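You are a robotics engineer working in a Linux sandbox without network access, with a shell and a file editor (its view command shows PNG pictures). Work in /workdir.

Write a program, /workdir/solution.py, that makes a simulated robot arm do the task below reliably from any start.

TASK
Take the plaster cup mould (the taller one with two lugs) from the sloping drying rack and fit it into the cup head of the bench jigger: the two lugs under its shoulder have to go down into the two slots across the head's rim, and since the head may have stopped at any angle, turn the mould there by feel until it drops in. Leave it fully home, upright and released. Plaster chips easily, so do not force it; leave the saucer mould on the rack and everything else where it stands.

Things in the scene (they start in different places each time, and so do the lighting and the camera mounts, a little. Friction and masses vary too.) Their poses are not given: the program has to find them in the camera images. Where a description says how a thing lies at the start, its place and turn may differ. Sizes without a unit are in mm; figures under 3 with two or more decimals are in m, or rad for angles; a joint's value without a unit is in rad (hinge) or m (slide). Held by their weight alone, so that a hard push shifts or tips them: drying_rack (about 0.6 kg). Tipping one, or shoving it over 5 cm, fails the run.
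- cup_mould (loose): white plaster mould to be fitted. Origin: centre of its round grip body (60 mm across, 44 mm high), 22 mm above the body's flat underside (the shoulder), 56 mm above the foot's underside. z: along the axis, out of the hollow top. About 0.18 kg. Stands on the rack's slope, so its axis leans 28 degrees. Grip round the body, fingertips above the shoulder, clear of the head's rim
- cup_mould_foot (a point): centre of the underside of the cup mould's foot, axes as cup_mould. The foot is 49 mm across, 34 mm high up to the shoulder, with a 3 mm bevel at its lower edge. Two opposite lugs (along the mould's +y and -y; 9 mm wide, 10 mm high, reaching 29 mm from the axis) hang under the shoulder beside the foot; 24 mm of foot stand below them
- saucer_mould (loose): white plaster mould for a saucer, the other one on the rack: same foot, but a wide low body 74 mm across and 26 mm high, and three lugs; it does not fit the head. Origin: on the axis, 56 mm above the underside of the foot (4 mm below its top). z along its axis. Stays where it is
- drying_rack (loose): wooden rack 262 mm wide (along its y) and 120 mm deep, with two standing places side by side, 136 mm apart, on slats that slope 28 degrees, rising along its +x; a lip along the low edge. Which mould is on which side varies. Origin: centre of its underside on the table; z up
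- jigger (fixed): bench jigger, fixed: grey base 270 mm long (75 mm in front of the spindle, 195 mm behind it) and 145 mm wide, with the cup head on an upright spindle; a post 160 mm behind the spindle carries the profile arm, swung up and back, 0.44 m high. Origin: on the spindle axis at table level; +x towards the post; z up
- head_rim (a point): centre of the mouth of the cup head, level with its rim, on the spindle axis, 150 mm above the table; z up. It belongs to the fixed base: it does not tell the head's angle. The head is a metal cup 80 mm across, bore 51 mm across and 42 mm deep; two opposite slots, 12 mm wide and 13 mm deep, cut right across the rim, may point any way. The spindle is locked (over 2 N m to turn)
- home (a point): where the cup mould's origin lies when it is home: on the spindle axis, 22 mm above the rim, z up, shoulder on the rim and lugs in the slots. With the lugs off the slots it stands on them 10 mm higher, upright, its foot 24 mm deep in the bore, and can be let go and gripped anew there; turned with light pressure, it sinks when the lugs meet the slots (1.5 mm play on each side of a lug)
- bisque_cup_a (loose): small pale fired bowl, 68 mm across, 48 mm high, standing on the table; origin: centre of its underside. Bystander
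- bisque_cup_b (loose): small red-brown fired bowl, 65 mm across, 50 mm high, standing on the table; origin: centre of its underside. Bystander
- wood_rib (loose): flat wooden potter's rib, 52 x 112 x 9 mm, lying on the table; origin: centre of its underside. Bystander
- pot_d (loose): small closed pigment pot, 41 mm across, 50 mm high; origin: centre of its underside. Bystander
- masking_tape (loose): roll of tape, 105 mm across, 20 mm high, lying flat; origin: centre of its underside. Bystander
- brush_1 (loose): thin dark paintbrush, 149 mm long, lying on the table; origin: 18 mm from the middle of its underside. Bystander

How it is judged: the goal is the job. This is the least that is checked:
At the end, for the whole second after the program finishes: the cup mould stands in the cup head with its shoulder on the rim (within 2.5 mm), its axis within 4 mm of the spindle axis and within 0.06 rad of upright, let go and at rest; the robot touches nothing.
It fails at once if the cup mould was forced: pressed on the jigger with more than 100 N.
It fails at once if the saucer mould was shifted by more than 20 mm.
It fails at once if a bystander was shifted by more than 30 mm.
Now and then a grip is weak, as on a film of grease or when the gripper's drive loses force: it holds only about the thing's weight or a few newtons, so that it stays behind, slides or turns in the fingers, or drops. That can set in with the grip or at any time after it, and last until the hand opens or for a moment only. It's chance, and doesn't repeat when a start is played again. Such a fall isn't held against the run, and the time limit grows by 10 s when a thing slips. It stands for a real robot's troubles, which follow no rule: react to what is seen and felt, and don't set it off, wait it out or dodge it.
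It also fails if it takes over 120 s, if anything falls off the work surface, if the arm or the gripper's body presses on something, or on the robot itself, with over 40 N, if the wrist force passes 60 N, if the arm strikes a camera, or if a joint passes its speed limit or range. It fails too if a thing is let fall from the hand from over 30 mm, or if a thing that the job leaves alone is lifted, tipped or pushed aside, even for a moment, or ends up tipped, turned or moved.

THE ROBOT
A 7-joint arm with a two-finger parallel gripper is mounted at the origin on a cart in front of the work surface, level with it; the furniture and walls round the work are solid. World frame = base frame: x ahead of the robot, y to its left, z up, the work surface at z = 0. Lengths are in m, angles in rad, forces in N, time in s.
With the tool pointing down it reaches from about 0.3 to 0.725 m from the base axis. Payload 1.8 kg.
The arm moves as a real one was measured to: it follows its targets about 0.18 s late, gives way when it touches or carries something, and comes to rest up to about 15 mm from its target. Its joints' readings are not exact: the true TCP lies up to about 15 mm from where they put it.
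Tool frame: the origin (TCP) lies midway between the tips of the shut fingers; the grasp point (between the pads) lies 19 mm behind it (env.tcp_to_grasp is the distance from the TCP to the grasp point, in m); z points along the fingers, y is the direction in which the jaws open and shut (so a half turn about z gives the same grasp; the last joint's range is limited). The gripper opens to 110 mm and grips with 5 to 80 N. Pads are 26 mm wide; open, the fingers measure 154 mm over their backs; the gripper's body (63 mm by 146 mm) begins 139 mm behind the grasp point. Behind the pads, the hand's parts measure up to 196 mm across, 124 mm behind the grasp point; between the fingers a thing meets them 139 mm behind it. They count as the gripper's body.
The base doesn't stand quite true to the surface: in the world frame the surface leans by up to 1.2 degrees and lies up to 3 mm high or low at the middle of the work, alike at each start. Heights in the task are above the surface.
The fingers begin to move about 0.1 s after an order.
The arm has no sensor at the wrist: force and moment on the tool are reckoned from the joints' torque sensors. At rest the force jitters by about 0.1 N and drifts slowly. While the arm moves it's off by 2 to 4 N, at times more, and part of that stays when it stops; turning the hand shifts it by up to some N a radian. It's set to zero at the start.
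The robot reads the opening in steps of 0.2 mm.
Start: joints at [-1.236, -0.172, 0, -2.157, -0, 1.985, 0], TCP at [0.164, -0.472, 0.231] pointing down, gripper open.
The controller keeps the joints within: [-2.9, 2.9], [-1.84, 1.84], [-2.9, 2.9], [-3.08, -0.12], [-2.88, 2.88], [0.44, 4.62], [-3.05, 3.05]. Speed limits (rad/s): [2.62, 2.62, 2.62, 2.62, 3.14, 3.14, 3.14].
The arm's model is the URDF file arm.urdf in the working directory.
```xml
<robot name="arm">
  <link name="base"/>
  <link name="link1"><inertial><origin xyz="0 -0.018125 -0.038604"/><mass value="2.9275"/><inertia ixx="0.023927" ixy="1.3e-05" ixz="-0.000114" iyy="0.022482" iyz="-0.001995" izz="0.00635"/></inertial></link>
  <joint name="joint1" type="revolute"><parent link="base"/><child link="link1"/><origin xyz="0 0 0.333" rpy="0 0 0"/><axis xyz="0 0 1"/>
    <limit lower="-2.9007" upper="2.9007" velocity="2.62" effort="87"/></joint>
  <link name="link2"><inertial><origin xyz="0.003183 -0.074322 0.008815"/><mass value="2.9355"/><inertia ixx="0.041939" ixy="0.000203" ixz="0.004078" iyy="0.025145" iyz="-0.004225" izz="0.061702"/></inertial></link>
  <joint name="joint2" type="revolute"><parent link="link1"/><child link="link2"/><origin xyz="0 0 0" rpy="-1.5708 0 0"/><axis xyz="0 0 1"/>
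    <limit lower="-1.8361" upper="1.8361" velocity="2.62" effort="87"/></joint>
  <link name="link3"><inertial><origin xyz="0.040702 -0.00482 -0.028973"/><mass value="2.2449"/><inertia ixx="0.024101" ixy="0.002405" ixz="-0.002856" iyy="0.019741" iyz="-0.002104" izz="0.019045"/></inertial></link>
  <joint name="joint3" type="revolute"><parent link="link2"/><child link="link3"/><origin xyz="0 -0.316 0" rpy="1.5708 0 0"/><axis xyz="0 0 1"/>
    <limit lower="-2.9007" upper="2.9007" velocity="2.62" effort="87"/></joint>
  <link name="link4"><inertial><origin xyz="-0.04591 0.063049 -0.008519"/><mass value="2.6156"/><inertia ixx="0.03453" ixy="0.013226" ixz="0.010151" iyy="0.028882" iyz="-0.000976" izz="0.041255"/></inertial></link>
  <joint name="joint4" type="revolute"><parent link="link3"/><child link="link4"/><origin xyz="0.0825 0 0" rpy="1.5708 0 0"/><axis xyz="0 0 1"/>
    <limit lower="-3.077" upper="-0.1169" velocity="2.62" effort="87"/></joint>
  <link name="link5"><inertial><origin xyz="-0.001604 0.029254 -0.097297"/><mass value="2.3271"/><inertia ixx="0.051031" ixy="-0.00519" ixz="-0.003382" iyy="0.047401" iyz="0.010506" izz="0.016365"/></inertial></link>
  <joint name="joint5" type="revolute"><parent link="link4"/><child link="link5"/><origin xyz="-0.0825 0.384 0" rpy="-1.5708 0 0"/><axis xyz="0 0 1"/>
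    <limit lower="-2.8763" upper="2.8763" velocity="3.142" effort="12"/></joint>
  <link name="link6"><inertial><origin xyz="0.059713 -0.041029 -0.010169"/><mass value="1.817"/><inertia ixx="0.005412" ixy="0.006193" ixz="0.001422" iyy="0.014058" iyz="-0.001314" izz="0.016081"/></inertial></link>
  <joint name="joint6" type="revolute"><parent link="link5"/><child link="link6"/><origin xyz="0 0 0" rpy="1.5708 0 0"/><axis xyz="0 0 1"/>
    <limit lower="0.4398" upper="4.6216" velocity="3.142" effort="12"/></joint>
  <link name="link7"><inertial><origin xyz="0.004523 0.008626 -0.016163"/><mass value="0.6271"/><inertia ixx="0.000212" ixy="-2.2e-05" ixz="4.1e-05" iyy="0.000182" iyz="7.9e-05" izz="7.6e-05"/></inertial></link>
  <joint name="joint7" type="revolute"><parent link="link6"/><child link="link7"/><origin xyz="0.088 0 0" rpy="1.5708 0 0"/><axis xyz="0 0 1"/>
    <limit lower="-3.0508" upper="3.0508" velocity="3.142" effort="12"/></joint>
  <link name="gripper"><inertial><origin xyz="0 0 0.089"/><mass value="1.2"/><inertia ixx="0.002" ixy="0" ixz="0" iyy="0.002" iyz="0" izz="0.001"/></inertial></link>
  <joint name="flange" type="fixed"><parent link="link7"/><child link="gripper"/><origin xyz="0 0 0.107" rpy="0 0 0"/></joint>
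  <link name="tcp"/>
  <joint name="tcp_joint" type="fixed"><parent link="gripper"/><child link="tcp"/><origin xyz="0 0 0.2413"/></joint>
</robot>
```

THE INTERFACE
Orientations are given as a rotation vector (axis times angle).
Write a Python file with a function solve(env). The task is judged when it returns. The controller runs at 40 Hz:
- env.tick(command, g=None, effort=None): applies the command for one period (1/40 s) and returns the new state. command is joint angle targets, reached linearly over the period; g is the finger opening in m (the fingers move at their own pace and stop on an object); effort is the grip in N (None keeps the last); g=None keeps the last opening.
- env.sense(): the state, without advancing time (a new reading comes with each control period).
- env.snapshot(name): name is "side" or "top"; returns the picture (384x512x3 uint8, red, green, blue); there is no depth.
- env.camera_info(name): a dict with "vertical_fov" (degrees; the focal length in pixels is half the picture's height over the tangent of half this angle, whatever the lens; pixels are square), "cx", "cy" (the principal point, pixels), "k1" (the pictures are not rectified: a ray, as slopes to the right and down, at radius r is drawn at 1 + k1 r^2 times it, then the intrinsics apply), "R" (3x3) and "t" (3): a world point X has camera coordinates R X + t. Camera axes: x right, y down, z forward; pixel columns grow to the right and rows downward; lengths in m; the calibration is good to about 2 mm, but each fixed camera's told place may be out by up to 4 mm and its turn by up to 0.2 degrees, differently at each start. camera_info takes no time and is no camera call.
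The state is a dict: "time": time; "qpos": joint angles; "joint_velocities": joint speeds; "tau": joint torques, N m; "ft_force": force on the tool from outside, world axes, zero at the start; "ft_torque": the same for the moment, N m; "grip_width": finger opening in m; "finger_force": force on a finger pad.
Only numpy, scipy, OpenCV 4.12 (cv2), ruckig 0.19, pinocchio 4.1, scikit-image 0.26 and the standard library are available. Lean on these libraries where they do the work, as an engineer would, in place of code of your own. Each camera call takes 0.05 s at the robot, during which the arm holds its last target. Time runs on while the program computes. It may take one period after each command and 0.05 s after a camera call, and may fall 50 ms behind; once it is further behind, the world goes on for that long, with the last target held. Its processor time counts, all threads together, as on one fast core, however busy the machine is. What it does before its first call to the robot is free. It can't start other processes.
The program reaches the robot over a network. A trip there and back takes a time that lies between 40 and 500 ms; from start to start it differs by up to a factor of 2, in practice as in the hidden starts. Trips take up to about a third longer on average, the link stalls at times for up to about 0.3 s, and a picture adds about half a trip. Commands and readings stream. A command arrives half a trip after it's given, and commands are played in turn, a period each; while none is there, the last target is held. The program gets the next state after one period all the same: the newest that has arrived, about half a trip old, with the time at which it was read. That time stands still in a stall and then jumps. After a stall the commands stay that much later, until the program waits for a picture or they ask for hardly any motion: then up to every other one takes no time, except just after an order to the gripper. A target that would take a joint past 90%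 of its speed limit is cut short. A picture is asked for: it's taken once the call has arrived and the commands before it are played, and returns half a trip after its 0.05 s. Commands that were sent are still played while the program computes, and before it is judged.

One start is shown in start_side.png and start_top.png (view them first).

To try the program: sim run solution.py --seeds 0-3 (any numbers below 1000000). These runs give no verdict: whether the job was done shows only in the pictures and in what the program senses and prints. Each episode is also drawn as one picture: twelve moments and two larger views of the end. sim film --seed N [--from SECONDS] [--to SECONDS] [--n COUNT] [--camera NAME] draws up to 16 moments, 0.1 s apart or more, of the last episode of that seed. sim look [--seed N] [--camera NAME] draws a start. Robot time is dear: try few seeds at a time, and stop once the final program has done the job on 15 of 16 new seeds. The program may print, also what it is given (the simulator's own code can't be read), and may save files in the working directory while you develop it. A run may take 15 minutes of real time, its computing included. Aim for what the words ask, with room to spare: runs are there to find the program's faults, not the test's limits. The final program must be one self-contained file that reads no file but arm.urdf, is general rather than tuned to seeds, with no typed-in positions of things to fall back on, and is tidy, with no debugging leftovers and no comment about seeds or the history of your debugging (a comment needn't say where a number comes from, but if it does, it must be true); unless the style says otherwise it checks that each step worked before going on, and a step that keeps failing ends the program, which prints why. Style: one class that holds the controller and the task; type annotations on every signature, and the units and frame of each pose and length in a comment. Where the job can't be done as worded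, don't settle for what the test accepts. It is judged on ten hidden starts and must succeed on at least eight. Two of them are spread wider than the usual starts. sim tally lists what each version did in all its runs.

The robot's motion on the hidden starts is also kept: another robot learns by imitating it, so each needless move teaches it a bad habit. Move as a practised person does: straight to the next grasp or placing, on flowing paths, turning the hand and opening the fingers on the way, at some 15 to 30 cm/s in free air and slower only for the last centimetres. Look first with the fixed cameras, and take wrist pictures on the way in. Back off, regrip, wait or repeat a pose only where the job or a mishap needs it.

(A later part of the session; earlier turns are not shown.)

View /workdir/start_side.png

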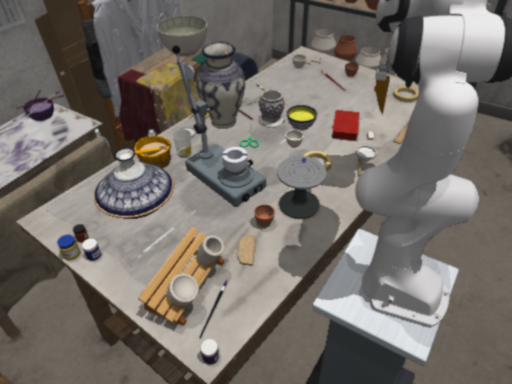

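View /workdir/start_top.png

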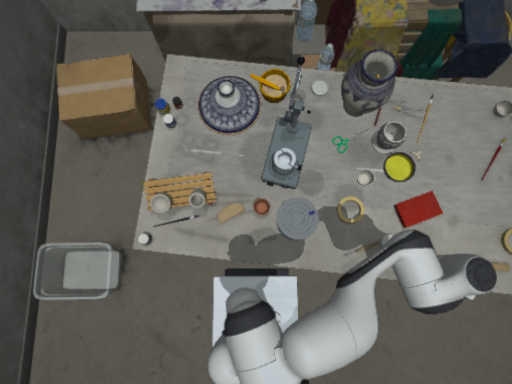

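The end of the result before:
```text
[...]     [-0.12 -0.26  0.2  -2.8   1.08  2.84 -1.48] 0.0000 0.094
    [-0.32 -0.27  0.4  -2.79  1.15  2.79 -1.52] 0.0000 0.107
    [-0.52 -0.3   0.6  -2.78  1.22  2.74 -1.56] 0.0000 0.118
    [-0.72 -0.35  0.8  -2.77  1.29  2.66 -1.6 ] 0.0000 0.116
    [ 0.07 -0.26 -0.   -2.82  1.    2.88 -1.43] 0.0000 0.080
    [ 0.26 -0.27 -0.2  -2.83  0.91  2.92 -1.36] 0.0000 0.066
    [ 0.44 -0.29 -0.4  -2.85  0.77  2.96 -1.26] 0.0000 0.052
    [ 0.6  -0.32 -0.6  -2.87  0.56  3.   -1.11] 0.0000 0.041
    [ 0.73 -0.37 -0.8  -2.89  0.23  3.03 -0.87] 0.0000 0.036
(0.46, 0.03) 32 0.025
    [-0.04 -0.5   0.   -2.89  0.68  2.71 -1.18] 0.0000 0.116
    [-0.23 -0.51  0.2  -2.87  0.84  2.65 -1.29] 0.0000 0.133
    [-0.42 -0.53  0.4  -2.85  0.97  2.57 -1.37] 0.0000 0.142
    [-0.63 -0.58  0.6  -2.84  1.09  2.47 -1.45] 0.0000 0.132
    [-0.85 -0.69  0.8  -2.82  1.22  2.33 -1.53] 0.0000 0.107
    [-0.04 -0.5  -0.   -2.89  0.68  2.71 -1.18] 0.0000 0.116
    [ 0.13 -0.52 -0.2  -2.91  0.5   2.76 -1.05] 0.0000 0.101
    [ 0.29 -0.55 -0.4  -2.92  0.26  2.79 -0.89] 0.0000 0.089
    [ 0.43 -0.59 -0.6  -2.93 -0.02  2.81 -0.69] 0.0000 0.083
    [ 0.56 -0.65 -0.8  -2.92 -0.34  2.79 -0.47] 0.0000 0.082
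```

```bash
cd /workdir; sed -i 's/xs=np.arange(0.15,0.9,res)/xs=np.arange(0.15,0.76,res)/' dev/vis.py; python dev/vis.py | cut -c1-20,130-; cat > dev/plan.py <<'E'
from rob import *
from scipy.interpolate import BSpline
np.set_printoptions(precision=2,suppress=True,linewidth=220)
Q0=np.array([-1.236,-.172,0,-2.157,0,1.985,0])
W=np.array([1,1,1,1,1,1,1.])
def ik2(p,R,q,n=3,gain=.0):
    q=q.copy()
    for k in range(n):
        a,B=fk(q);e=np.r_[p-a,pin.log3(R@B.T)];J=jac(q);Ji=np.linalg.solve(J@J.T+1e-6*np.eye(6),J).T
        z=np.zeros(7)
        if k==0:z[2]=-gain*q[2]
        dq=Ji@e+z-Ji@J@z;q+=dq/max(1,abs(dq).max()/.3)
    return q
def path(q,pts,R,n=40,gain=0):
    a,B=fk(q);P=np.array([a]+pts);k=min(3,len(P)-1);sp=BSpline(np.r_[[0]*k,np.linspace(0,1,len(P)-k+1),[1]*k],P,k);X=sp(np.linspace(0,1,n));w=pin.log3(R@B.T);Q=[q]
    for u,x in zip(np.linspace(0,1,n)[1:],X[1:]):Q.append(ik2(x,pin.exp3((3*u*u-2*u**3)*w)@B,Q[-1],gain=gain))
    return np.array(Q),X
est=pickle.load(open('/workdir/data/est.pkl','rb'))
cases=[(e['cup']['top'],e['yaw']) for e in est.values()]+[(np.array([.37,.05,.113]),.1),(np.array([.62,.33,.113]),-.2),(np.array([.6,-.02,.113]),.9)]
for c,yaw in cases:
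  print(c,np.degrees(yaw).round())
  for beta in (0,6,12,18):
    Rm=rz(yaw)@ry(-np.radians(28));R=Rm@ry(np.radians(beta))@DOWN;g=c-Rm[:,2]*.016+R[:,2]*.019;pre=g+[0,0,.035]
    Q,X=path(Q0,[np.array([.42,-.3,.25]),pre+[0,0,.12],pre],R,gain=.02);Q2,_=path(Q[-1],[g],R,6)
    print('   ',beta,Q2[-1],'minq4 %.2f'%min(Q[:,3].min(),Q2[:,3].min()),'travel',abs(np.diff(Q,axis=0)).sum(0),'approach',abs(Q2[-1]-Q2[0]).max().round(2))
E
python dev/plan.py
```

```text
0 0.08 0.18 rack 0.6head 0.33 0.26 [ 0.6    -0.2471] [  9.2 -11.1]
1 0.07 0.16 rack 0.7head 0.36 0.23 [ 0.5768 -0.1434] [-4.   8.1]
2 0.06 0.16 rack 0.6ad 0.29 0.27 [0.7483 0.0417] [-10.2   6.6]
3 0.07 0.17 rack 0.6head 0.37 0.28 [ 0.5693 -0.1702] [-3.1  3.2]
4 0.06 0.16 rack 0.6head 0.36 0.20 [ 0.5748 -0.1716] [-5.1 -3. ]
5 0.07 0.16 rack 0.7head 0.46 0.24 [ 0.5794 -0.1999] [-3.6  2.2]
6 0.06 0.16 rack 0.6head 0.34 0.25 [ 0.586  -0.1065] [-0.7 -0.4]
7 0.06 0.15 rack 0.7head 0.46 0.31 [ 0.5665 -0.183 ] [-1.   1.4]
8 0.07 0.16 rack 0.6head 0.38 0.16 [ 0.5488 -0.1651] [-3.2 10.1]
9 0.06 0.15 rack 0.6head 0.46 0.29 [ 0.5611 -0.16  ] [  6.9 -11.5]
10 0.06 0.15 rack 0.9] head 0.30 0.25 [ 0.5884 -0.1677] [ 0.7 -6.1]
11 0.06 0.15 rack 0. 5.4] head 0.27 0.23 [ 0.5241 -0.1679] [-15.    0.9]
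12 0.07 0.16 rack 0.ead 0.40 0.27 [ 0.5638 -0.1683] [-3.3  1. ]
13 0.07 0.16 rack 0.ead 0.39 0.25 [ 0.5655 -0.1835] [4.3 1.3]
14 0.06 0.15 rack 0.ead 0.36 0.23 [ 0.5479 -0.1949] [-4.8  4.5]
15 0.06 0.15 rack 0.d 0.39 0.21 [ 0.5445 -0.1375] [ 1.8 -0.5]
16 0.06 0.15 rack 0.d 0.46 0.26 [ 0.5644 -0.1579] [-5.5  2.4]
17 0.06 0.15 rack 0. head 0.39 0.19 [ 0.577  -0.1454] [-5.9  8.9]
18 0.06 0.16 rack 0. head 0.33 0.25 [ 0.5733 -0.0807] [ 0.1 -1. ]
19 0.07 0.16 rack 0. head 0.39 0.27 [ 0.5812 -0.1107] [-4.4  2.8]
[0.57 0.07 0.11] 13.0
    0 [-0.28  0.03  0.45 -2.6   0.42  3.11 -0.47] minq4 -2.60 travel [0.95 0.72 0.47 0.43 0.41 1.02 0.76] approach 0.11
    6 [-0.39  0.04  0.51 -2.52  0.1   2.94 -0.21] minq4 -2.52 travel [0.85 0.65 0.52 0.34 0.38 0.85 0.62] approach 0.1
    12 [-0.42  0.07  0.53 -2.41 -0.01  2.76 -0.11] minq4 -2.41 travel [0.82 0.61 0.55 0.28 0.38 0.68 0.54] approach 0.09
    18 [-0.42  0.13  0.54 -2.3  -0.09  2.58 -0.05] minq4 -2.33 travel [0.81 0.61 0.58 0.27 0.37 0.52 0.48] approach 0.08
[0.47 0.12 0.11] 19.0
    0 [ 0.15 -0.18  0.25 -2.81  0.86  3.13 -0.79] minq4 -2.83 travel [1.24 0.86 0.46 0.67 0.68 1.01 0.89] approach 0.18
    6 [-0.16 -0.2   0.48 -2.77  0.52  2.95 -0.5 ] minq4 -2.77 travel [1.07 0.75 0.47 0.59 0.49 0.84 0.74] approach 0.13
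    12 [-0.28 -0.18  0.56 -2.68  0.33  2.79 -0.35] minq4 -2.68 travel [0.97 0.67 0.53 0.5  0.39 0.69 0.65] approach 0.12
    18 [-0.34 -0.13  0.59 -2.58  0.18  2.63 -0.24] minq4 -2.58 travel [0.91 0.62 0.57 0.39 0.34 0.55 0.58] approach 0.11
[0.52 0.27 0.11] 9.0
    0 [-1.42 -0.19  1.94 -2.53 -0.17  3.05  0.58] minq4 -2.62 travel [1.37 1.01 1.45 0.56 1.02 0.97 0.6 ] approach 0.5
    6 [-0.5   0.16  0.97 -2.4  -0.72  2.78  0.93] minq4 -2.56 travel [0.96 1.06 1.08 0.54 1.09 0.78 0.67] approach 0.34
    12 [-0.36  0.17  0.85 -2.32 -0.48  2.66  0.71] minq4 -2.50 travel [0.84 1.03 0.96 0.53 0.92 0.63 0.58] approach 0.18
    18 [-0.29  0.22  0.79 -2.22 -0.37  2.51  0.6 ] minq4 -2.45 travel [0.92 1.   0.91 0.55 0.81 0.47 0.53] approach 0.11
[0.56 0.16 0.11] 47.0
    0 [-0.09  0.07  0.35 -2.45  0.86  2.84 -1.34] minq4 -2.56 travel [1.14 0.85 0.35 0.5  0.76 0.78 1.45] approach 0.1
    6 [-0.18  0.08  0.44 -2.42  0.49  2.78 -1.  ] minq4 -2.49 travel [1.05 0.8  0.44 0.44 0.48 0.7  1.19] approach 0.09
    12 [-0.25  0.12  0.49 -2.34  0.21  2.67 -0.75] minq4 -2.43 travel [0.98 0.77 0.51 0.41 0.4  0.6  0.99] approach 0.09
    18 [-0.27  0.17  0.53 -2.24  0.02  2.54 -0.58] minq4 -2.38 travel [0.95 0.76 0.57 0.41 0.42 0.47 0.85] approach 0.09
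[0.47 0.19 0.11] 28.0
    0 [ 0.17 -0.14  0.35 -2.76  0.9   3.11 -0.85] minq4 -2.77 travel [1.3  0.98 0.49 0.62 0.72 1.   0.93] approach 0.17
    6 [-0.11 -0.16  0.56 -2.72  0.51  2.94 -0.52] minq4 -2.72 travel [1.13 0.88 0.54 0.54 0.51 0.83 0.75] approach 0.13
    12 [-0.23 -0.14  0.63 -2.63  0.3   2.78 -0.35] minq4 -2.63 travel [1.03 0.8  0.6  0.46 0.44 0.69 0.65] approach 0.12
    18 [-0.28 -0.09  0.66 -2.53  0.15  2.63 -0.23] minq4 -2.53 travel [0.97 0.75 0.64 0.4  0.42 0.54 0.57] approach 0.11
[0.41 0.19 0.11] 19.0
    0 [ 0.1  -0.29  0.56 -2.93  0.73  3.15 -0.38] minq4 -2.93 travel [1.28 1.09 0.59 0.77 0.68 1.   0.59] approach 0.17
    6 [-0.09 -0.33  0.67 -2.86  0.57  2.94 -0.27] minq4 -2.86 travel [1.16 0.95 0.64 0.68 0.56 0.82 0.53] approach 0.15
    12 [-0.19 -0.32  0.71 -2.77  0.43  2.78 -0.19] minq4 -2.77 travel [1.08 0.85 0.67 0.59 0.47 0.66 0.49] approach 0.13
    18 [-0.25 -0.27  0.73 -2.67  0.31  2.63 -0.12] minq4 -2.67 travel [1.02 0.78 0.69 0.48 0.42 0.53 0.45] approach 0.12
[0.57 0.13 0.11] 45.0
    0 [-0.14  0.09  0.34 -2.43  0.84  2.82 -1.35] minq4 -2.52 travel [1.09 0.81 0.33 0.46 0.75 0.76 1.46] approach 0.09
    6 [-0.23  0.1   0.42 -2.39  0.48  2.76 -1.02] minq4 -2.46 travel [1.   0.76 0.42 0.4  0.46 0.69 1.21] approach 0.09
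    12 [-0.28  0.14  0.47 -2.31  0.21  2.66 -0.77] minq4 -2.40 travel [0.94 0.73 0.49 0.38 0.37 0.59 1.01] approach 0.09
    18 [-0.31  0.19  0.51 -2.22  0.01  2.52 -0.6 ] minq4 -2.35 travel [0.92 0.72 0.55 0.38 0.38 0.46 0.87] approach 0.08
[0.4  0.27 0.11] 20.0
    0 [-0.15 -0.29  0.97 -2.86  0.57  3.12 -0.07] minq4 -2.86 travel [1.22 1.23 0.87 0.7  0.66 0.99 0.38] approach 0.16
    6 [-0.21 -0.3   0.96 -2.78  0.47  2.93 -0.02] minq4 -2.78 travel [1.14 1.1  0.86 0.63 0.6  0.81 0.36] approach 0.14
    12 [-0.25 -0.27  0.94 -2.69  0.35  2.77  0.03] minq4 -2.69 travel [1.08 1.01 0.86 0.57 0.56 0.66 0.35] approach 0.13
    18 [-0.29 -0.2   0.93 -2.59  0.23  2.62  0.1 ] minq4 -2.60 travel [1.02 0.95 0.86 0.53 0.53 0.53 0.34] approach 0.12
[0.54 0.15 0.11] 30.0
    0 [-0.04  0.    0.38 -2.58  0.83  3.03 -0.99] minq4 -2.61 travel [1.16 0.85 0.44 0.48 0.69 0.95 1.1 ] approach 0.14
    6 [-0.22  0.01  0.5  -2.54  0.38  2.9  -0.6 ] minq4 -2.54 travel [1.02 0.78 0.5  0.41 0.42 0.81 0.86] approach 0.11
    12 [-0.29  0.04  0.55 -2.45  0.14  2.75 -0.39] minq4 -2.46 travel [0.94 0.73 0.56 0.37 0.42 0.67 0.71] approach 0.1
    18 [-0.32  0.09  0.58 -2.34 -0.01  2.59 -0.27] minq4 -2.40 travel [0.91 0.71 0.6  0.36 0.42 0.52 0.62] approach 0.09
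[0.49 0.12 0.11] 12.0
    0 [-0.19 -0.14  0.55 -2.8   0.47  3.16 -0.3 ] minq4 -2.80 travel [1.06 0.84 0.53 0.63 0.48 1.04 0.6 ] approach 0.14
    6 [-0.33 -0.15  0.63 -2.72  0.28  2.97 -0.16] minq4 -2.72 travel [0.96 0.74 0.59 0.54 0.43 0.86 0.53] approach 0.12
    12 [-0.38 -0.12  0.65 -2.62  0.16  2.8  -0.07] minq4 -2.62 travel [0.9  0.67 0.61 0.44 0.39 0.7  0.48] approach 0.11
    18 [-0.39 -0.07  0.64 -2.51  0.07  2.63 -0.  ] minq4 -2.51 travel [0.86 0.62 0.62 0.33 0.37 0.55 0.44] approach 0.1
[0.42 0.06 0.11] 352.0
    0 [-0.28 -0.43  0.7  -3.02  0.45  3.11  0.12] minq4 -3.02 travel [1.01 0.86 0.63 0.85 0.46 0.96 0.3 ] approach 0.17
    6 [-0.32 -0.43  0.67 -2.94  0.41  2.93  0.1 ] minq4 -2.94 travel [0.95 0.75 0.61 0.76 0.42 0.79 0.32] approach 0.15
    12 [-0.37 -0.4   0.65 -2.85  0.35  2.77  0.1 ] minq4 -2.85 travel [0.9  0.65 0.6  0.66 0.37 0.65 0.33] approach 0.13
    18 [-0.41 -0.34  0.63 -2.75  0.28  2.62  0.11] minq4 -2.75 travel [0.85 0.57 0.59 0.56 0.33 0.52 0.34] approach 0.12
[ 0.56 -0.02  0.11] 28.0
    0 [-0.26  0.02  0.21 -2.51  0.92  2.84 -1.38] minq4 -2.52 travel [0.96 0.59 0.34 0.37 0.79 0.79 1.49] approach 0.13
    6 [-0.37  0.03  0.3  -2.48  0.56  2.78 -1.05] minq4 -2.48 travel [0.86 0.53 0.32 0.31 0.51 0.71 1.24] approach 0.09
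    12 [-0.44  0.06  0.37 -2.41  0.29  2.68 -0.8 ] minq4 -2.41 travel [0.79 0.5  0.38 0.23 0.29 0.61 1.05] approach 0.09
    18 [-0.48  0.1   0.41 -2.31  0.09  2.55 -0.62] minq4 -2.31 travel [0.75 0.49 0.43 0.2  0.22 0.49 0.91] approach 0.09
[0.47 0.03 0.11] 32.0
    0 [ 0.05 -0.23  0.03 -2.79  1.02  2.88 -1.43] minq4 -2.80 travel [1.2  0.69 0.37 0.64 0.83 0.8  1.47] approach 0.19
    6 [-0.13 -0.22  0.19 -2.75  0.71  2.8  -1.14] minq4 -2.75 travel [1.06 0.61 0.31 0.58 0.62 0.71 1.27] approach 0.11
    12 [-0.26 -0.2   0.32 -2.69  0.47  2.7  -0.91] minq4 -2.69 travel [0.96 0.54 0.32 0.51 0.44 0.61 1.11] approach 0.11
    18 [-0.35 -0.16  0.4  -2.61  0.28  2.59 -0.74] minq4 -2.61 travel [0.89 0.49 0.39 0.42 0.3  0.51 0.98] approach 0.11
[0.53 0.13 0.11] 27.0
    0 [-0.03 -0.03  0.34 -2.61  0.88  3.03 -1.01] minq4 -2.63 travel [1.16 0.81 0.43 0.48 0.71 0.96 1.11] approach 0.17
    6 [-0.22 -0.03  0.47 -2.58  0.42  2.91 -0.62] minq4 -2.58 travel [1.01 0.73 0.47 0.41 0.42 0.82 0.87] approach 0.11
    12 [-0.31  0.    0.53 -2.49  0.18  2.76 -0.41] minq4 -2.49 travel [0.93 0.68 0.53 0.35 0.38 0.67 0.72] approach 0.1
    18 [-0.34  0.06  0.56 -2.38  0.03  2.6  -0.28] minq4 -2.40 travel [0.89 0.66 0.58 0.32 0.38 0.53 0.63] approach 0.09
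[0.49 0.21 0.11] 8.0
    0 [-0.7  -0.2   1.2  -2.74  0.1   3.12  0.3 ] minq4 -2.74 travel [1.06 0.95 0.93 0.57 0.63 1.02 0.36] approach 0.29
    6 [-0.57 -0.14  1.02 -2.65 -0.02  2.94  0.34] minq4 -2.65 travel [0.96 0.87 0.87 0.49 0.59 0.85 0.35] approach 0.19
    12 [-0.46 -0.07  0.89 -2.55 -0.06  2.77  0.35] minq4 -2.55 travel [0.89 0.82 0.83 0.44 0.57 0.69 0.35] approach 0.17
    18 [-0.39 -0.    0.8  -2.44 -0.09  2.61  0.35] minq4 -2.48 travel [0.86 0.8  0.79 0.41 0.54 0.54 0.34] approach 0.12
[0.43 0.25 0.11] 0.0
    0 [-0.52 -0.41  1.29 -2.78  0.36  3.01  0.47] minq4 -2.78 travel [1.09 1.03 1.12 0.64 0.59 0.9  0.41] approach 0.17
    6 [-0.5  -0.35  1.2  -2.71  0.28  2.87  0.46] minq4 -2.71 travel [1.02 0.96 1.05 0.58 0.56 0.76 0.4 ] approach 0.15
    12 [-0.49 -0.26  1.11 -2.63  0.18  2.73  0.48] minq4 -2.63 travel [0.96 0.91 0.99 0.53 0.55 0.64 0.4 ] approach 0.12
    18 [-0.45 -0.16  1.03 -2.54  0.08  2.6   0.51] minq4 -2.56 travel [0.9  0.88 0.95 0.49 0.55 0.51 0.42] approach 0.11
[0.44 0.17 0.11] 6.0
    0 [-0.31 -0.3   0.9  -2.88  0.43  3.13  0.08] minq4 -2.88 travel [1.08 0.98 0.78 0.71 0.54 1.   0.32] approach 0.15
    6 [-0.33 -0.3   0.85 -2.8   0.35  2.94  0.1 ] minq4 -2.80 travel [1.01 0.87 0.76 0.62 0.49 0.83 0.33] approach 0.14
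    12 [-0.35 -0.26  0.82 -2.71  0.27  2.78  0.12] minq4 -2.71 travel [0.96 0.78 0.75 0.52 0.45 0.68 0.33] approach 0.12
    18 [-0.37 -0.2   0.79 -2.61  0.18  2.63  0.16] minq4 -2.61 travel [0.91 0.73 0.74 0.43 0.42 0.54 0.32] approach 0.11
[0.48 0.13 0.11] 27.0
    0 [ 0.15 -0.14  0.24 -2.74  0.97  3.06 -1.02] minq4 -2.76 travel [1.27 0.87 0.44 0.61 0.76 0.97 1.07] approach 0.21
    6 [-0.12 -0.15  0.45 -2.71  0.56  2.92 -0.66] minq4 -2.71 travel [1.1  0.77 0.45 0.54 0.52 0.82 0.87] approach 0.12
    12 [-0.25 -0.13  0.54 -2.63  0.33  2.77 -0.46] minq4 -2.63 travel [0.99 0.7  0.52 0.45 0.39 0.68 0.74] approach 0.11
    18 [-0.31 -0.08  0.58 -2.53  0.16  2.62 -0.33] minq4 -2.53 travel [0.94 0.65 0.57 0.35 0.36 0.54 0.65] approach 0.11
[0.53 0.16 0.11] 37.0
    0 [ 0.01 -0.02  0.33 -2.58  0.94  2.95 -1.21] minq4 -2.63 travel [1.21 0.86 0.4  0.51 0.79 0.89 1.28] approach 0.15
    6 [-0.16 -0.02  0.45 -2.55  0.52  2.86 -0.83] minq4 -2.55 travel [1.07 0.78 0.45 0.43 0.49 0.78 1.03] approach 0.1
    12 [-0.25  0.01  0.52 -2.47  0.24  2.73 -0.59] minq4 -2.48 travel [0.98 0.74 0.52 0.38 0.4  0.65 0.85] approach 0.1
    18 [-0.29  0.07  0.56 -2.37  0.06  2.58 -0.43] minq4 -2.41 travel [0.94 0.71 0.57 0.36 0.4  0.52 0.73] approach 0.09
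[0.52 0.32 0.11] 14.0
    0 [-1.52 -0.22  2.13 -2.47 -0.02  3.04  0.44] minq4 -2.63 travel [1.72 1.13 1.83 0.65 1.2  0.97 0.66] approach 0.3
    6 [-0.38  0.23  0.93 -2.33 -0.78  2.74  0.94] minq4 -2.57 travel [1.05 1.23 1.2  0.64 1.32 0.73 0.77] approach 0.23
    12 [-0.27  0.25  0.84 -2.25 -0.55  2.62  0.73] minq4 -2.51 travel [0.93 1.17 1.06 0.64 1.08 0.59 0.63] approach 0.15
    18 [-0.21  0.3   0.8  -2.14 -0.43  2.48  0.62] minq4 -2.46 travel [0.99 1.14 0.99 0.66 0.93 0.44 0.56] approach 0.09
[0.37 0.05 0.11] 6.0
    0 [ 0.09 -0.6   0.32 -3.2   0.67  3.08 -0.36] minq4 -3.20 travel [1.23 1.01 0.4  1.02 0.61 0.86 0.58] approach 0.23
    6 [-0.07 -0.61  0.41 -3.11  0.6   2.88 -0.34] minq4 -3.11 travel [1.12 0.87 0.41 0.92 0.54 0.71 0.58] approach 0.18
    12 [-0.18 -0.58  0.46 -3.01  0.52  2.72 -0.3 ] minq4 -3.01 travel [1.04 0.76 0.44 0.82 0.48 0.58 0.57] approach 0.15
    18 [-0.27 -0.52  0.5  -2.91  0.43  2.58 -0.26] minq4 -2.91 travel [0.97 0.66 0.47 0.72 0.41 0.47 0.55] approach 0.14
[0.62 0.33 0.11] -11.0
    0 [-0.2   0.56  0.87 -1.93 -1.19  2.35  1.58] minq4 -2.49 travel [1.44 1.42 1.76 0.89 1.63 0.68 1.51] approach 0.08
    6 [-0.14  0.55  0.79 -1.87 -0.96  2.35  1.39] minq4 -2.45 travel [1.14 1.34 1.36 0.88 1.38 0.5  1.34] approach 0.07
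    12 [-0.1   0.57  0.73 -1.79 -0.78  2.3   1.23] minq4 -2.41 travel [1.11 1.29 1.18 0.89 1.17 0.37 1.18] approach 0.06
    18 [-0.07  0.6   0.7  -1.69 -0.63  2.22  1.09] minq4 -2.38 travel [1.15 1.27 1.06 0.94 1.   0.28 1.06] approach 0.06
[ 0.6  -0.02  0.11] 52.0
    0 [-0.41  0.18  0.25 -2.25  0.73  2.55 -1.66] minq4 -2.38 travel [0.82 0.65 0.26 0.36 0.68 0.5  1.79] approach 0.07
    6 [-0.44  0.19  0.31 -2.22  0.5   2.55 -1.44] minq4 -2.33 travel [0.79 0.62 0.31 0.31 0.48 0.49 1.6 ] approach 0.08
    12 [-0.46  0.21  0.36 -2.18  0.28  2.51 -1.23] minq4 -2.29 travel [0.77 0.6  0.37 0.29 0.29 0.45 1.42] approach 0.08
    18 [-0.47  0.24  0.4  -2.11  0.08  2.43 -1.04] minq4 -2.26 travel [0.76 0.59 0.43 0.31 0.23 0.38 1.27] approach 0.08
```

```bash
cd /workdir; cat > dev/v0.py <<'E'
import sys;sys.path.insert(0,'/workdir/dev')
from rob import *
from common import Cam
from hand import fit_fingers
import ruckig
from scipy.interpolate import BSpline, CubicSpline
from scipy.optimize import least_squares
np.set_printoptions(precision=3,suppress=True,linewidth=200)
KQ=np.array([40,30,50,25,35,25,10.]);KX=np.array([380]*3+[12.]*3);DQ=np.array([7,6.9,7.5,6.6,4.2,2.9,1.7]);DX=np.array([37]*3+[1.7]*3)
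FR=np.array([.74,1.07,.65,1.16,1.,.5,.48]);BI=np.array([.1,-.15,.05,-.05,0,.02,-.1])
FL=M.getFrameId('gripper');LO=np.array([-2.9,-1.84,-2.9,-3.08,-2.88,.44,-3.05]);HI=np.array([2.9,1.84,2.9,-.12,2.88,4.62,3.05])
def ikm(p,R,q,n=8):
    q=q.copy()
    for k in range(n):
        a,B=fk(q);e=np.r_[p-a,pin.log3(R@B.T)]
        if abs(e).max()<1e-6:break
        J=jac(q);dq=J.T@np.linalg.solve(J@J.T+1e-5*np.eye(6),e);q+=dq/max(1,abs(dq).max()/.3)
    return q
def posture(p,R):
    az=np.arctan2(p[1],p[0]);q0=np.array([az,-.2,0,-2.4,0,2.4,az-np.arctan2(R[1,0],R[0,0])])
    def f(q):
        a,B=fk(q);return np.r_[100*(p-a),30*pin.log3(R@B.T),q[2],.7*q[4]]
    return ikm(p,R,least_squares(f,q0,xtol=1e-4).x)
class V(Rob):
    def __init__(s,env):
        super().__init__(env);s.ref=s.q.copy();s.v=np.zeros(7);s.slip=np.zeros(7);s.load=np.zeros(3);s.a=np.zeros(7)
    def step(s,q):
        v=(q-s.ref)*40;s.a+=.5*((v-s.v)*40-s.a);s.slip=np.clip(s.slip+np.clip((q-s.ref)/.001,-.4,.4),-1,1);s.v=v;s.ref=q.copy()
        J=pin.computeFrameJacobian(M,D,q,FL,pin.LOCAL_WORLD_ALIGNED).copy();K=np.diag(KQ)+J.T*KX@J
        tau=DQ*v+J.T*DX@J@v+pin.rnea(M,D,q,v,s.a)-pin.computeGeneralizedGravity(M,D,q)+.15*s.a+FR*s.slip+BI+jac(q)[:3].T@s.load
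        s.tick(np.clip(q+np.linalg.solve(K,tau),LO,HI));s.log[-1].update(ref=q.copy(),load=s.load.copy())
    def wait(s,T):
        for _ in range(int(T*40)):s.step(s.ref)
    def hold(s,T):s.wait(T)
    def plan(s,qg,via=(),speed=.27,n=30):
        P=np.array([fk(s.ref)[0],*via,fk(qg)[0]]);k=min(3,len(P)-1);u=np.linspace(0,1,n)
        X=BSpline(np.r_[[0]*k,np.linspace(0,1,len(P)-k+1),[1]*k],P,k)(u);l=np.r_[0,np.cumsum(np.linalg.norm(np.diff(X,axis=0),axis=1)+1e-6)];w=l/l[-1]
        if len(via):w=3*w*w-2*w**3
        Q=np.array([ikm(x,fk(q)[1],q) for x,q in zip(X,s.ref+w[:,None]*(qg-s.ref))])
        T=np.r_[0,np.cumsum(((np.diff(l)/speed)**4+((np.diff(Q,axis=0)/1.2)**4).sum(1))**.25)];sp=CubicSpline(T,Q)
        i=ruckig.InputParameter(1);i.target_position=[T[-1]];i.max_velocity=[1];i.max_acceleration=[2.2];i.max_jerk=[12];tr=ruckig.Trajectory(1);ruckig.Ruckig(1).calculate(i,tr)
        return sp([tr.at_time(min(t,tr.duration))[0][0] for t in np.arange(1,tr.duration*40+1)/40])
    def go(s,*a,**k):
        for q in s.plan(*a,**k):s.step(q)
    def line(s,p,R,speed):s.go(ikm(p,R,s.ref),speed=speed,n=6)
    def snap(s,tag,names=('side','top')):
        d={n:s.env.snapshot(n) for n in names};s.st=s.env.sense();d.update(tag=tag,st=s.st,ref=s.ref.copy(),i=len(s.log));s.pics.append(d)
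        a,B=fk(s.st['qpos']);b,C=fk(s.ref)
        print(tag,'t %.2f'%s.st['time'],'err',np.round(1e3*(a-b),1),pin.log3(B@C.T),'F',s.st['ft_force'].round(1),'w',round(s.st['grip_width'],4),s.st['finger_force']);return d
def solve(env):
    r=V(env);e=r.est;cams={n:Cam(r.info[n]) for n in r.info};Rm=rz(e['yaw'])@ry(-np.radians(28));c=(e['cup']['top']+e['cup']['side'])/2;ax=Rm[:,2];Z=np.array([0,0,1.])
    r.snap('start')
    R=Rm@DOWN;g=c-ax*.034;pre=g+.04*Z
    r.go(posture(pre,R),[np.array([.42,-.33,.25]),pre+.13*Z]);d=r.snap('pre')
    a,B=fk(r.st['qpos']);A=[];b=[]
    for n,cam in cams.items():
        x,s1,s2,_=fit_fingers(cam,d[n],a,B,r.st['grip_width']+.005,sh=(-.002,.038,.012));print(n,x,s1,s2)
        x=x-(cam.proj(e['cup'][n])-cam.proj(c));Jc=(cam.proj(a+1e-3*np.eye(3))-cam.proj(a)).T/1e-3;w=1 if s1>.2 else .01;A.append(Jc*w);b.append(x*w)
    off=np.linalg.lstsq(np.vstack(A+[np.eye(3)*30]),np.r_[np.hstack(b),0,0,0],rcond=None)[0];print('off',off*1e3)
    r.g=.09;r.e=25;r.line(g-off,R,.1);r.snap('at');r.g=0.;r.wait(1.2);r.snap('gripped')
    h=(e['head']['top']+e['head']['side'])/2;Rh=rz([-1.,.55,-.3][r.seed%3])@DOWN;hov=h+Z*(.044+.02)-off;r.load=Z*1.8
    r.go(posture(hov,Rh),[g+.16*Z,hov+.09*Z]);d=r.snap('hover')
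    a,B=fk(r.st['qpos']);cam=cams['side'];x,s1,s2,_=fit_fingers(cam,d['side'],a,B,r.st['grip_width']+.005,sh=(-.002,.038,.012));print(x,s1,s2)
    true=cam.onz(cam.proj(a)+x,a[2]+off[2]);off2=true-a;print('off2',off2*1e3)
    tgt=e['head']['side']+Z*.044-off2
    r.line(tgt+Z*.008,Rh,.1);r.snap('close')
    r.line(tgt-Z*.034,Rh,.04);r.wait(.3);r.snap('in')
    if fk(r.st['qpos'])[0][2]<tgt[2]-.012:
        r.e=12;p,_=fk(r.st['qpos']);z0=p[2];r.load=-Z*5;r.line(p,Rh,.05);r.wait(.5);z0=fk(r.st['qpos'])[0][2];sg=-np.sign(r.ref[6]);w=0
        for k in range(260):
            w=min(w+.04,.6);q=r.ref.copy();q[6]+=sg*w/40;r.step(q)
            if fk(r.st['qpos'])[0][2]<z0-.003 or abs(q[6])>2.85:break
        print('turned',k);q=r.ref.copy();q[6]=r.st['qpos'][6];r.go(q,n=4);r.wait(.6);r.snap('turned')
        p,B=fk(r.ref);r.line(p-Z*.01,B,.04);r.wait(.6);r.snap('down')
        r.load=Z*0;r.g=.1;r.wait(.8);p,B=fk(r.ref);r.line(p+Z*.08,B,.2);r.snap('end')
    r.save('v0')
E
python - <<'E'
import pickle,sys
sys.path.insert(0,'dev')
e=pickle.load(open('data/est.pkl','rb'));print(e[3],e[7])
E
sim run dev/v0.py --seeds 3-5
```

```text
{'yaw': np.float64(0.8145356409572782), 'cup': {'side': array([0.5610359 , 0.15770497, 0.113     ]), 'top': array([0.55552661, 0.1636509 , 0.113     ])}, 'head': {'side': array([ 0.5723453 , -0.17332722,  0.15      ]), 'top': array([ 0.56925354, -0.17016263,  0.15      ])}} {'yaw': np.float64(0.3519992653589793), 'cup': {'side': array([0.40061637, 0.26432697, 0.113     ]), 'top': array([0.39871782, 0.26926637, 0.113     ])}, 'head': {'side': array([ 0.56748914, -0.18438823,  0.15      ]), 'top': array([ 0.56646466, -0.18295754,  0.15      ])}}
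seed 3: ran (28.95 s)
  peaks (forces smoothed over 0.04 s; joint_speed as a share of its limit): {'wrist_N': 8.48, 'joint_speed': 0.36}
  printed:
    start t 0.64 err [-0. -0.  0.] [-0. -0.  0.] F [-0.4 -0.2  0.2] w 0.1105 0.0
    pre t 5.16 err [ 1.3 -0.5 -0.8] [-0.002 -0.001 -0.001] F [-3.5 -0.8 -0.5] w 0.1105 0.0
    side [1.557 1.986] 0.83981997 2.055122
    top [-14.083 -14.083] 0.0 0.0
    off [-6.93   1.76  -6.246]
    at t 6.93 err [ 0.8 -0.6  0.1] [-0.003 -0.001 -0.001] F [-1.5 -0.7  0.5] w 0.09 0.0
    gripped t 8.90 err [ 1.  -0.5  0.1] [-0.003 -0.002 -0.   ] F [-2.9 -1.3  0.4] w 0.0578 24.998417670067283
    hover t 12.47 err [ 1.6 -3.1 -0.6] [-0.004 -0.003 -0.001] F [-0.2 -0.9 -3.7] w 0.0578 24.99819657085027
    [-0.228  1.901] 0.7111689 1.2873918
    off2 [-0.411  1.465 -6.246]
    close t 13.97 err [ 1.3 -0.2  2.3] [-0.005 -0.006  0.001] F [-0.2  0.1 -4.1] w 0.0578 24.998199642141117
    in t 16.75 err [ 1.4 -0.3  5.2] [-0.005 -0.006  0.001] F [ 0.1 -0.7  0.5] w 0.0578 25.001207905497722
    turned 103
    turned t 22.62 err [-2.7 -0.6 -8.9] [0.001 0.015 0.008] F [ 2.2 -1.4 -2.3] w 0.0584 12.000157982110977
    down t 24.90 err [-1.9 -0.6 -0.3] [0.    0.012 0.009] F [-2.3  0.8  6.8] w 0.0584 12.002325654029846
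    end t 27.54 err [-0.4 -1.2  1.4] [-0.004 -0.002 -0.001] F [-1.6 -2.3 -2.4] w 0.1001 0.0
seed 4: ran (19.78 s)
  peaks (forces smoothed over 0.04 s; joint_speed as a share of its limit): {'wrist_N': 14.37, 'joint_speed': 0.31}
  printed:
    start t 0.82 err [-0. -0. -0.] [-0.  0. -0.] F [ 0.4  0.4 -0. ] w 0.1105 0.0
    pre t 5.67 err [ 0.7 -1.  -0.5] [-0.001  0.001 -0.001] F [5.4 1.6 0.3] w 0.1105 0.0
    side [2.224 3.283] 0.32304803 0.6549602
    top [0.163 3.537] 0.4425677 0.9899141
    off [ -7.908  -0.29  -11.889]
    at t 7.60 err [ 0.7 -0.1 -0.9] [-0.002 -0.    -0.001] F [ 6.7 -0.7  0.9] w 0.09 0.0
    gripped t 9.78 err [ 0.8 -0.1 -0.8] [-0.002 -0.    -0.   ] F [ 5.8 -0.7  1.3] w 0.0578 24.999379798309747
    hover t 13.32 err [ 3.5 -1.4 -0.5] [-0.003 -0.004  0.001] F [ 5.2  1.6 -0.1] w 0.0578 24.9969732640875
    [-0.3   -3.023] 0.17373118 0.21151373
    off2 [ 20.716 -28.661 -11.889]
    close t 15.38 err [ 1.3 -0.   1.1] [-0.003 -0.006  0.001] F [ 6.7 -0.  -0.3] w 0.0578 24.99697282762554
    in t 18.34 err [ 6.1 -0.4 25.8] [-0.007 -0.02  -0.   ] F [ 1.   1.9 14.5] w 0.0578 25.00041959587108
seed 5: ran (20.72 s)
  peaks (forces smoothed over 0.04 s; joint_speed as a share of its limit): {'wrist_N': 13.51, 'joint_speed': 0.32}
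  printed:
    start t 0.96 err [-0. -0.  0.] [-0. -0. -0.] F [-0.2 -0.1 -0. ] w 0.1105 0.0
    pre t 5.83 err [ 1.  -1.3 -1.9] [-0.002  0.003  0.   ] F [-1.8 -2.9  0.2] w 0.1105 0.0
    side [2.685 1.689] 0.67147136 1.2319889
    top [0.741 2.357] 0.7899128 1.5859848
    off [ -4.613  -3.99  -12.243]
    at t 7.91 err [ 1.  -0.8 -0.8] [-0.001  0.001  0.   ] F [-3.1 -4.8 -2.3] w 0.09 0.0
    gripped t 10.25 err [ 1.1 -0.6 -0.7] [-0.  0.  0.] F [-3.8 -5.2  0.1] w 0.0578 25.000963040802162
    hover t 14.14 err [ 3.2 -1.3 -1.5] [-0.001 -0.003 -0.001] F [ 0.7 -3.6 -2.7] w 0.0578 24.998370718967635
    [-0.454  2.431] 0.68736404 1.2092196
    off2 [  3.902  -3.194 -12.243]
    close t 16.11 err [1.  0.6 0.4] [-0.002 -0.005 -0.   ] F [-1.7 -1.6 -2.3] w 0.0578 24.998370621178765
    in t 19.24 err [ 5.5 -0.7 24.8] [-0.005 -0.018  0.   ] F [-3.5 -1.3 11.5] w 0.0578 24.99960205022944
seed 3 drawn, picture: /workdir/pics/film_24_3.png
seed 4 drawn, picture: /workdir/pics/film_24_4.png
seed 5 drawn, picture: /workdir/pics/film_24_5.png
3 run
```

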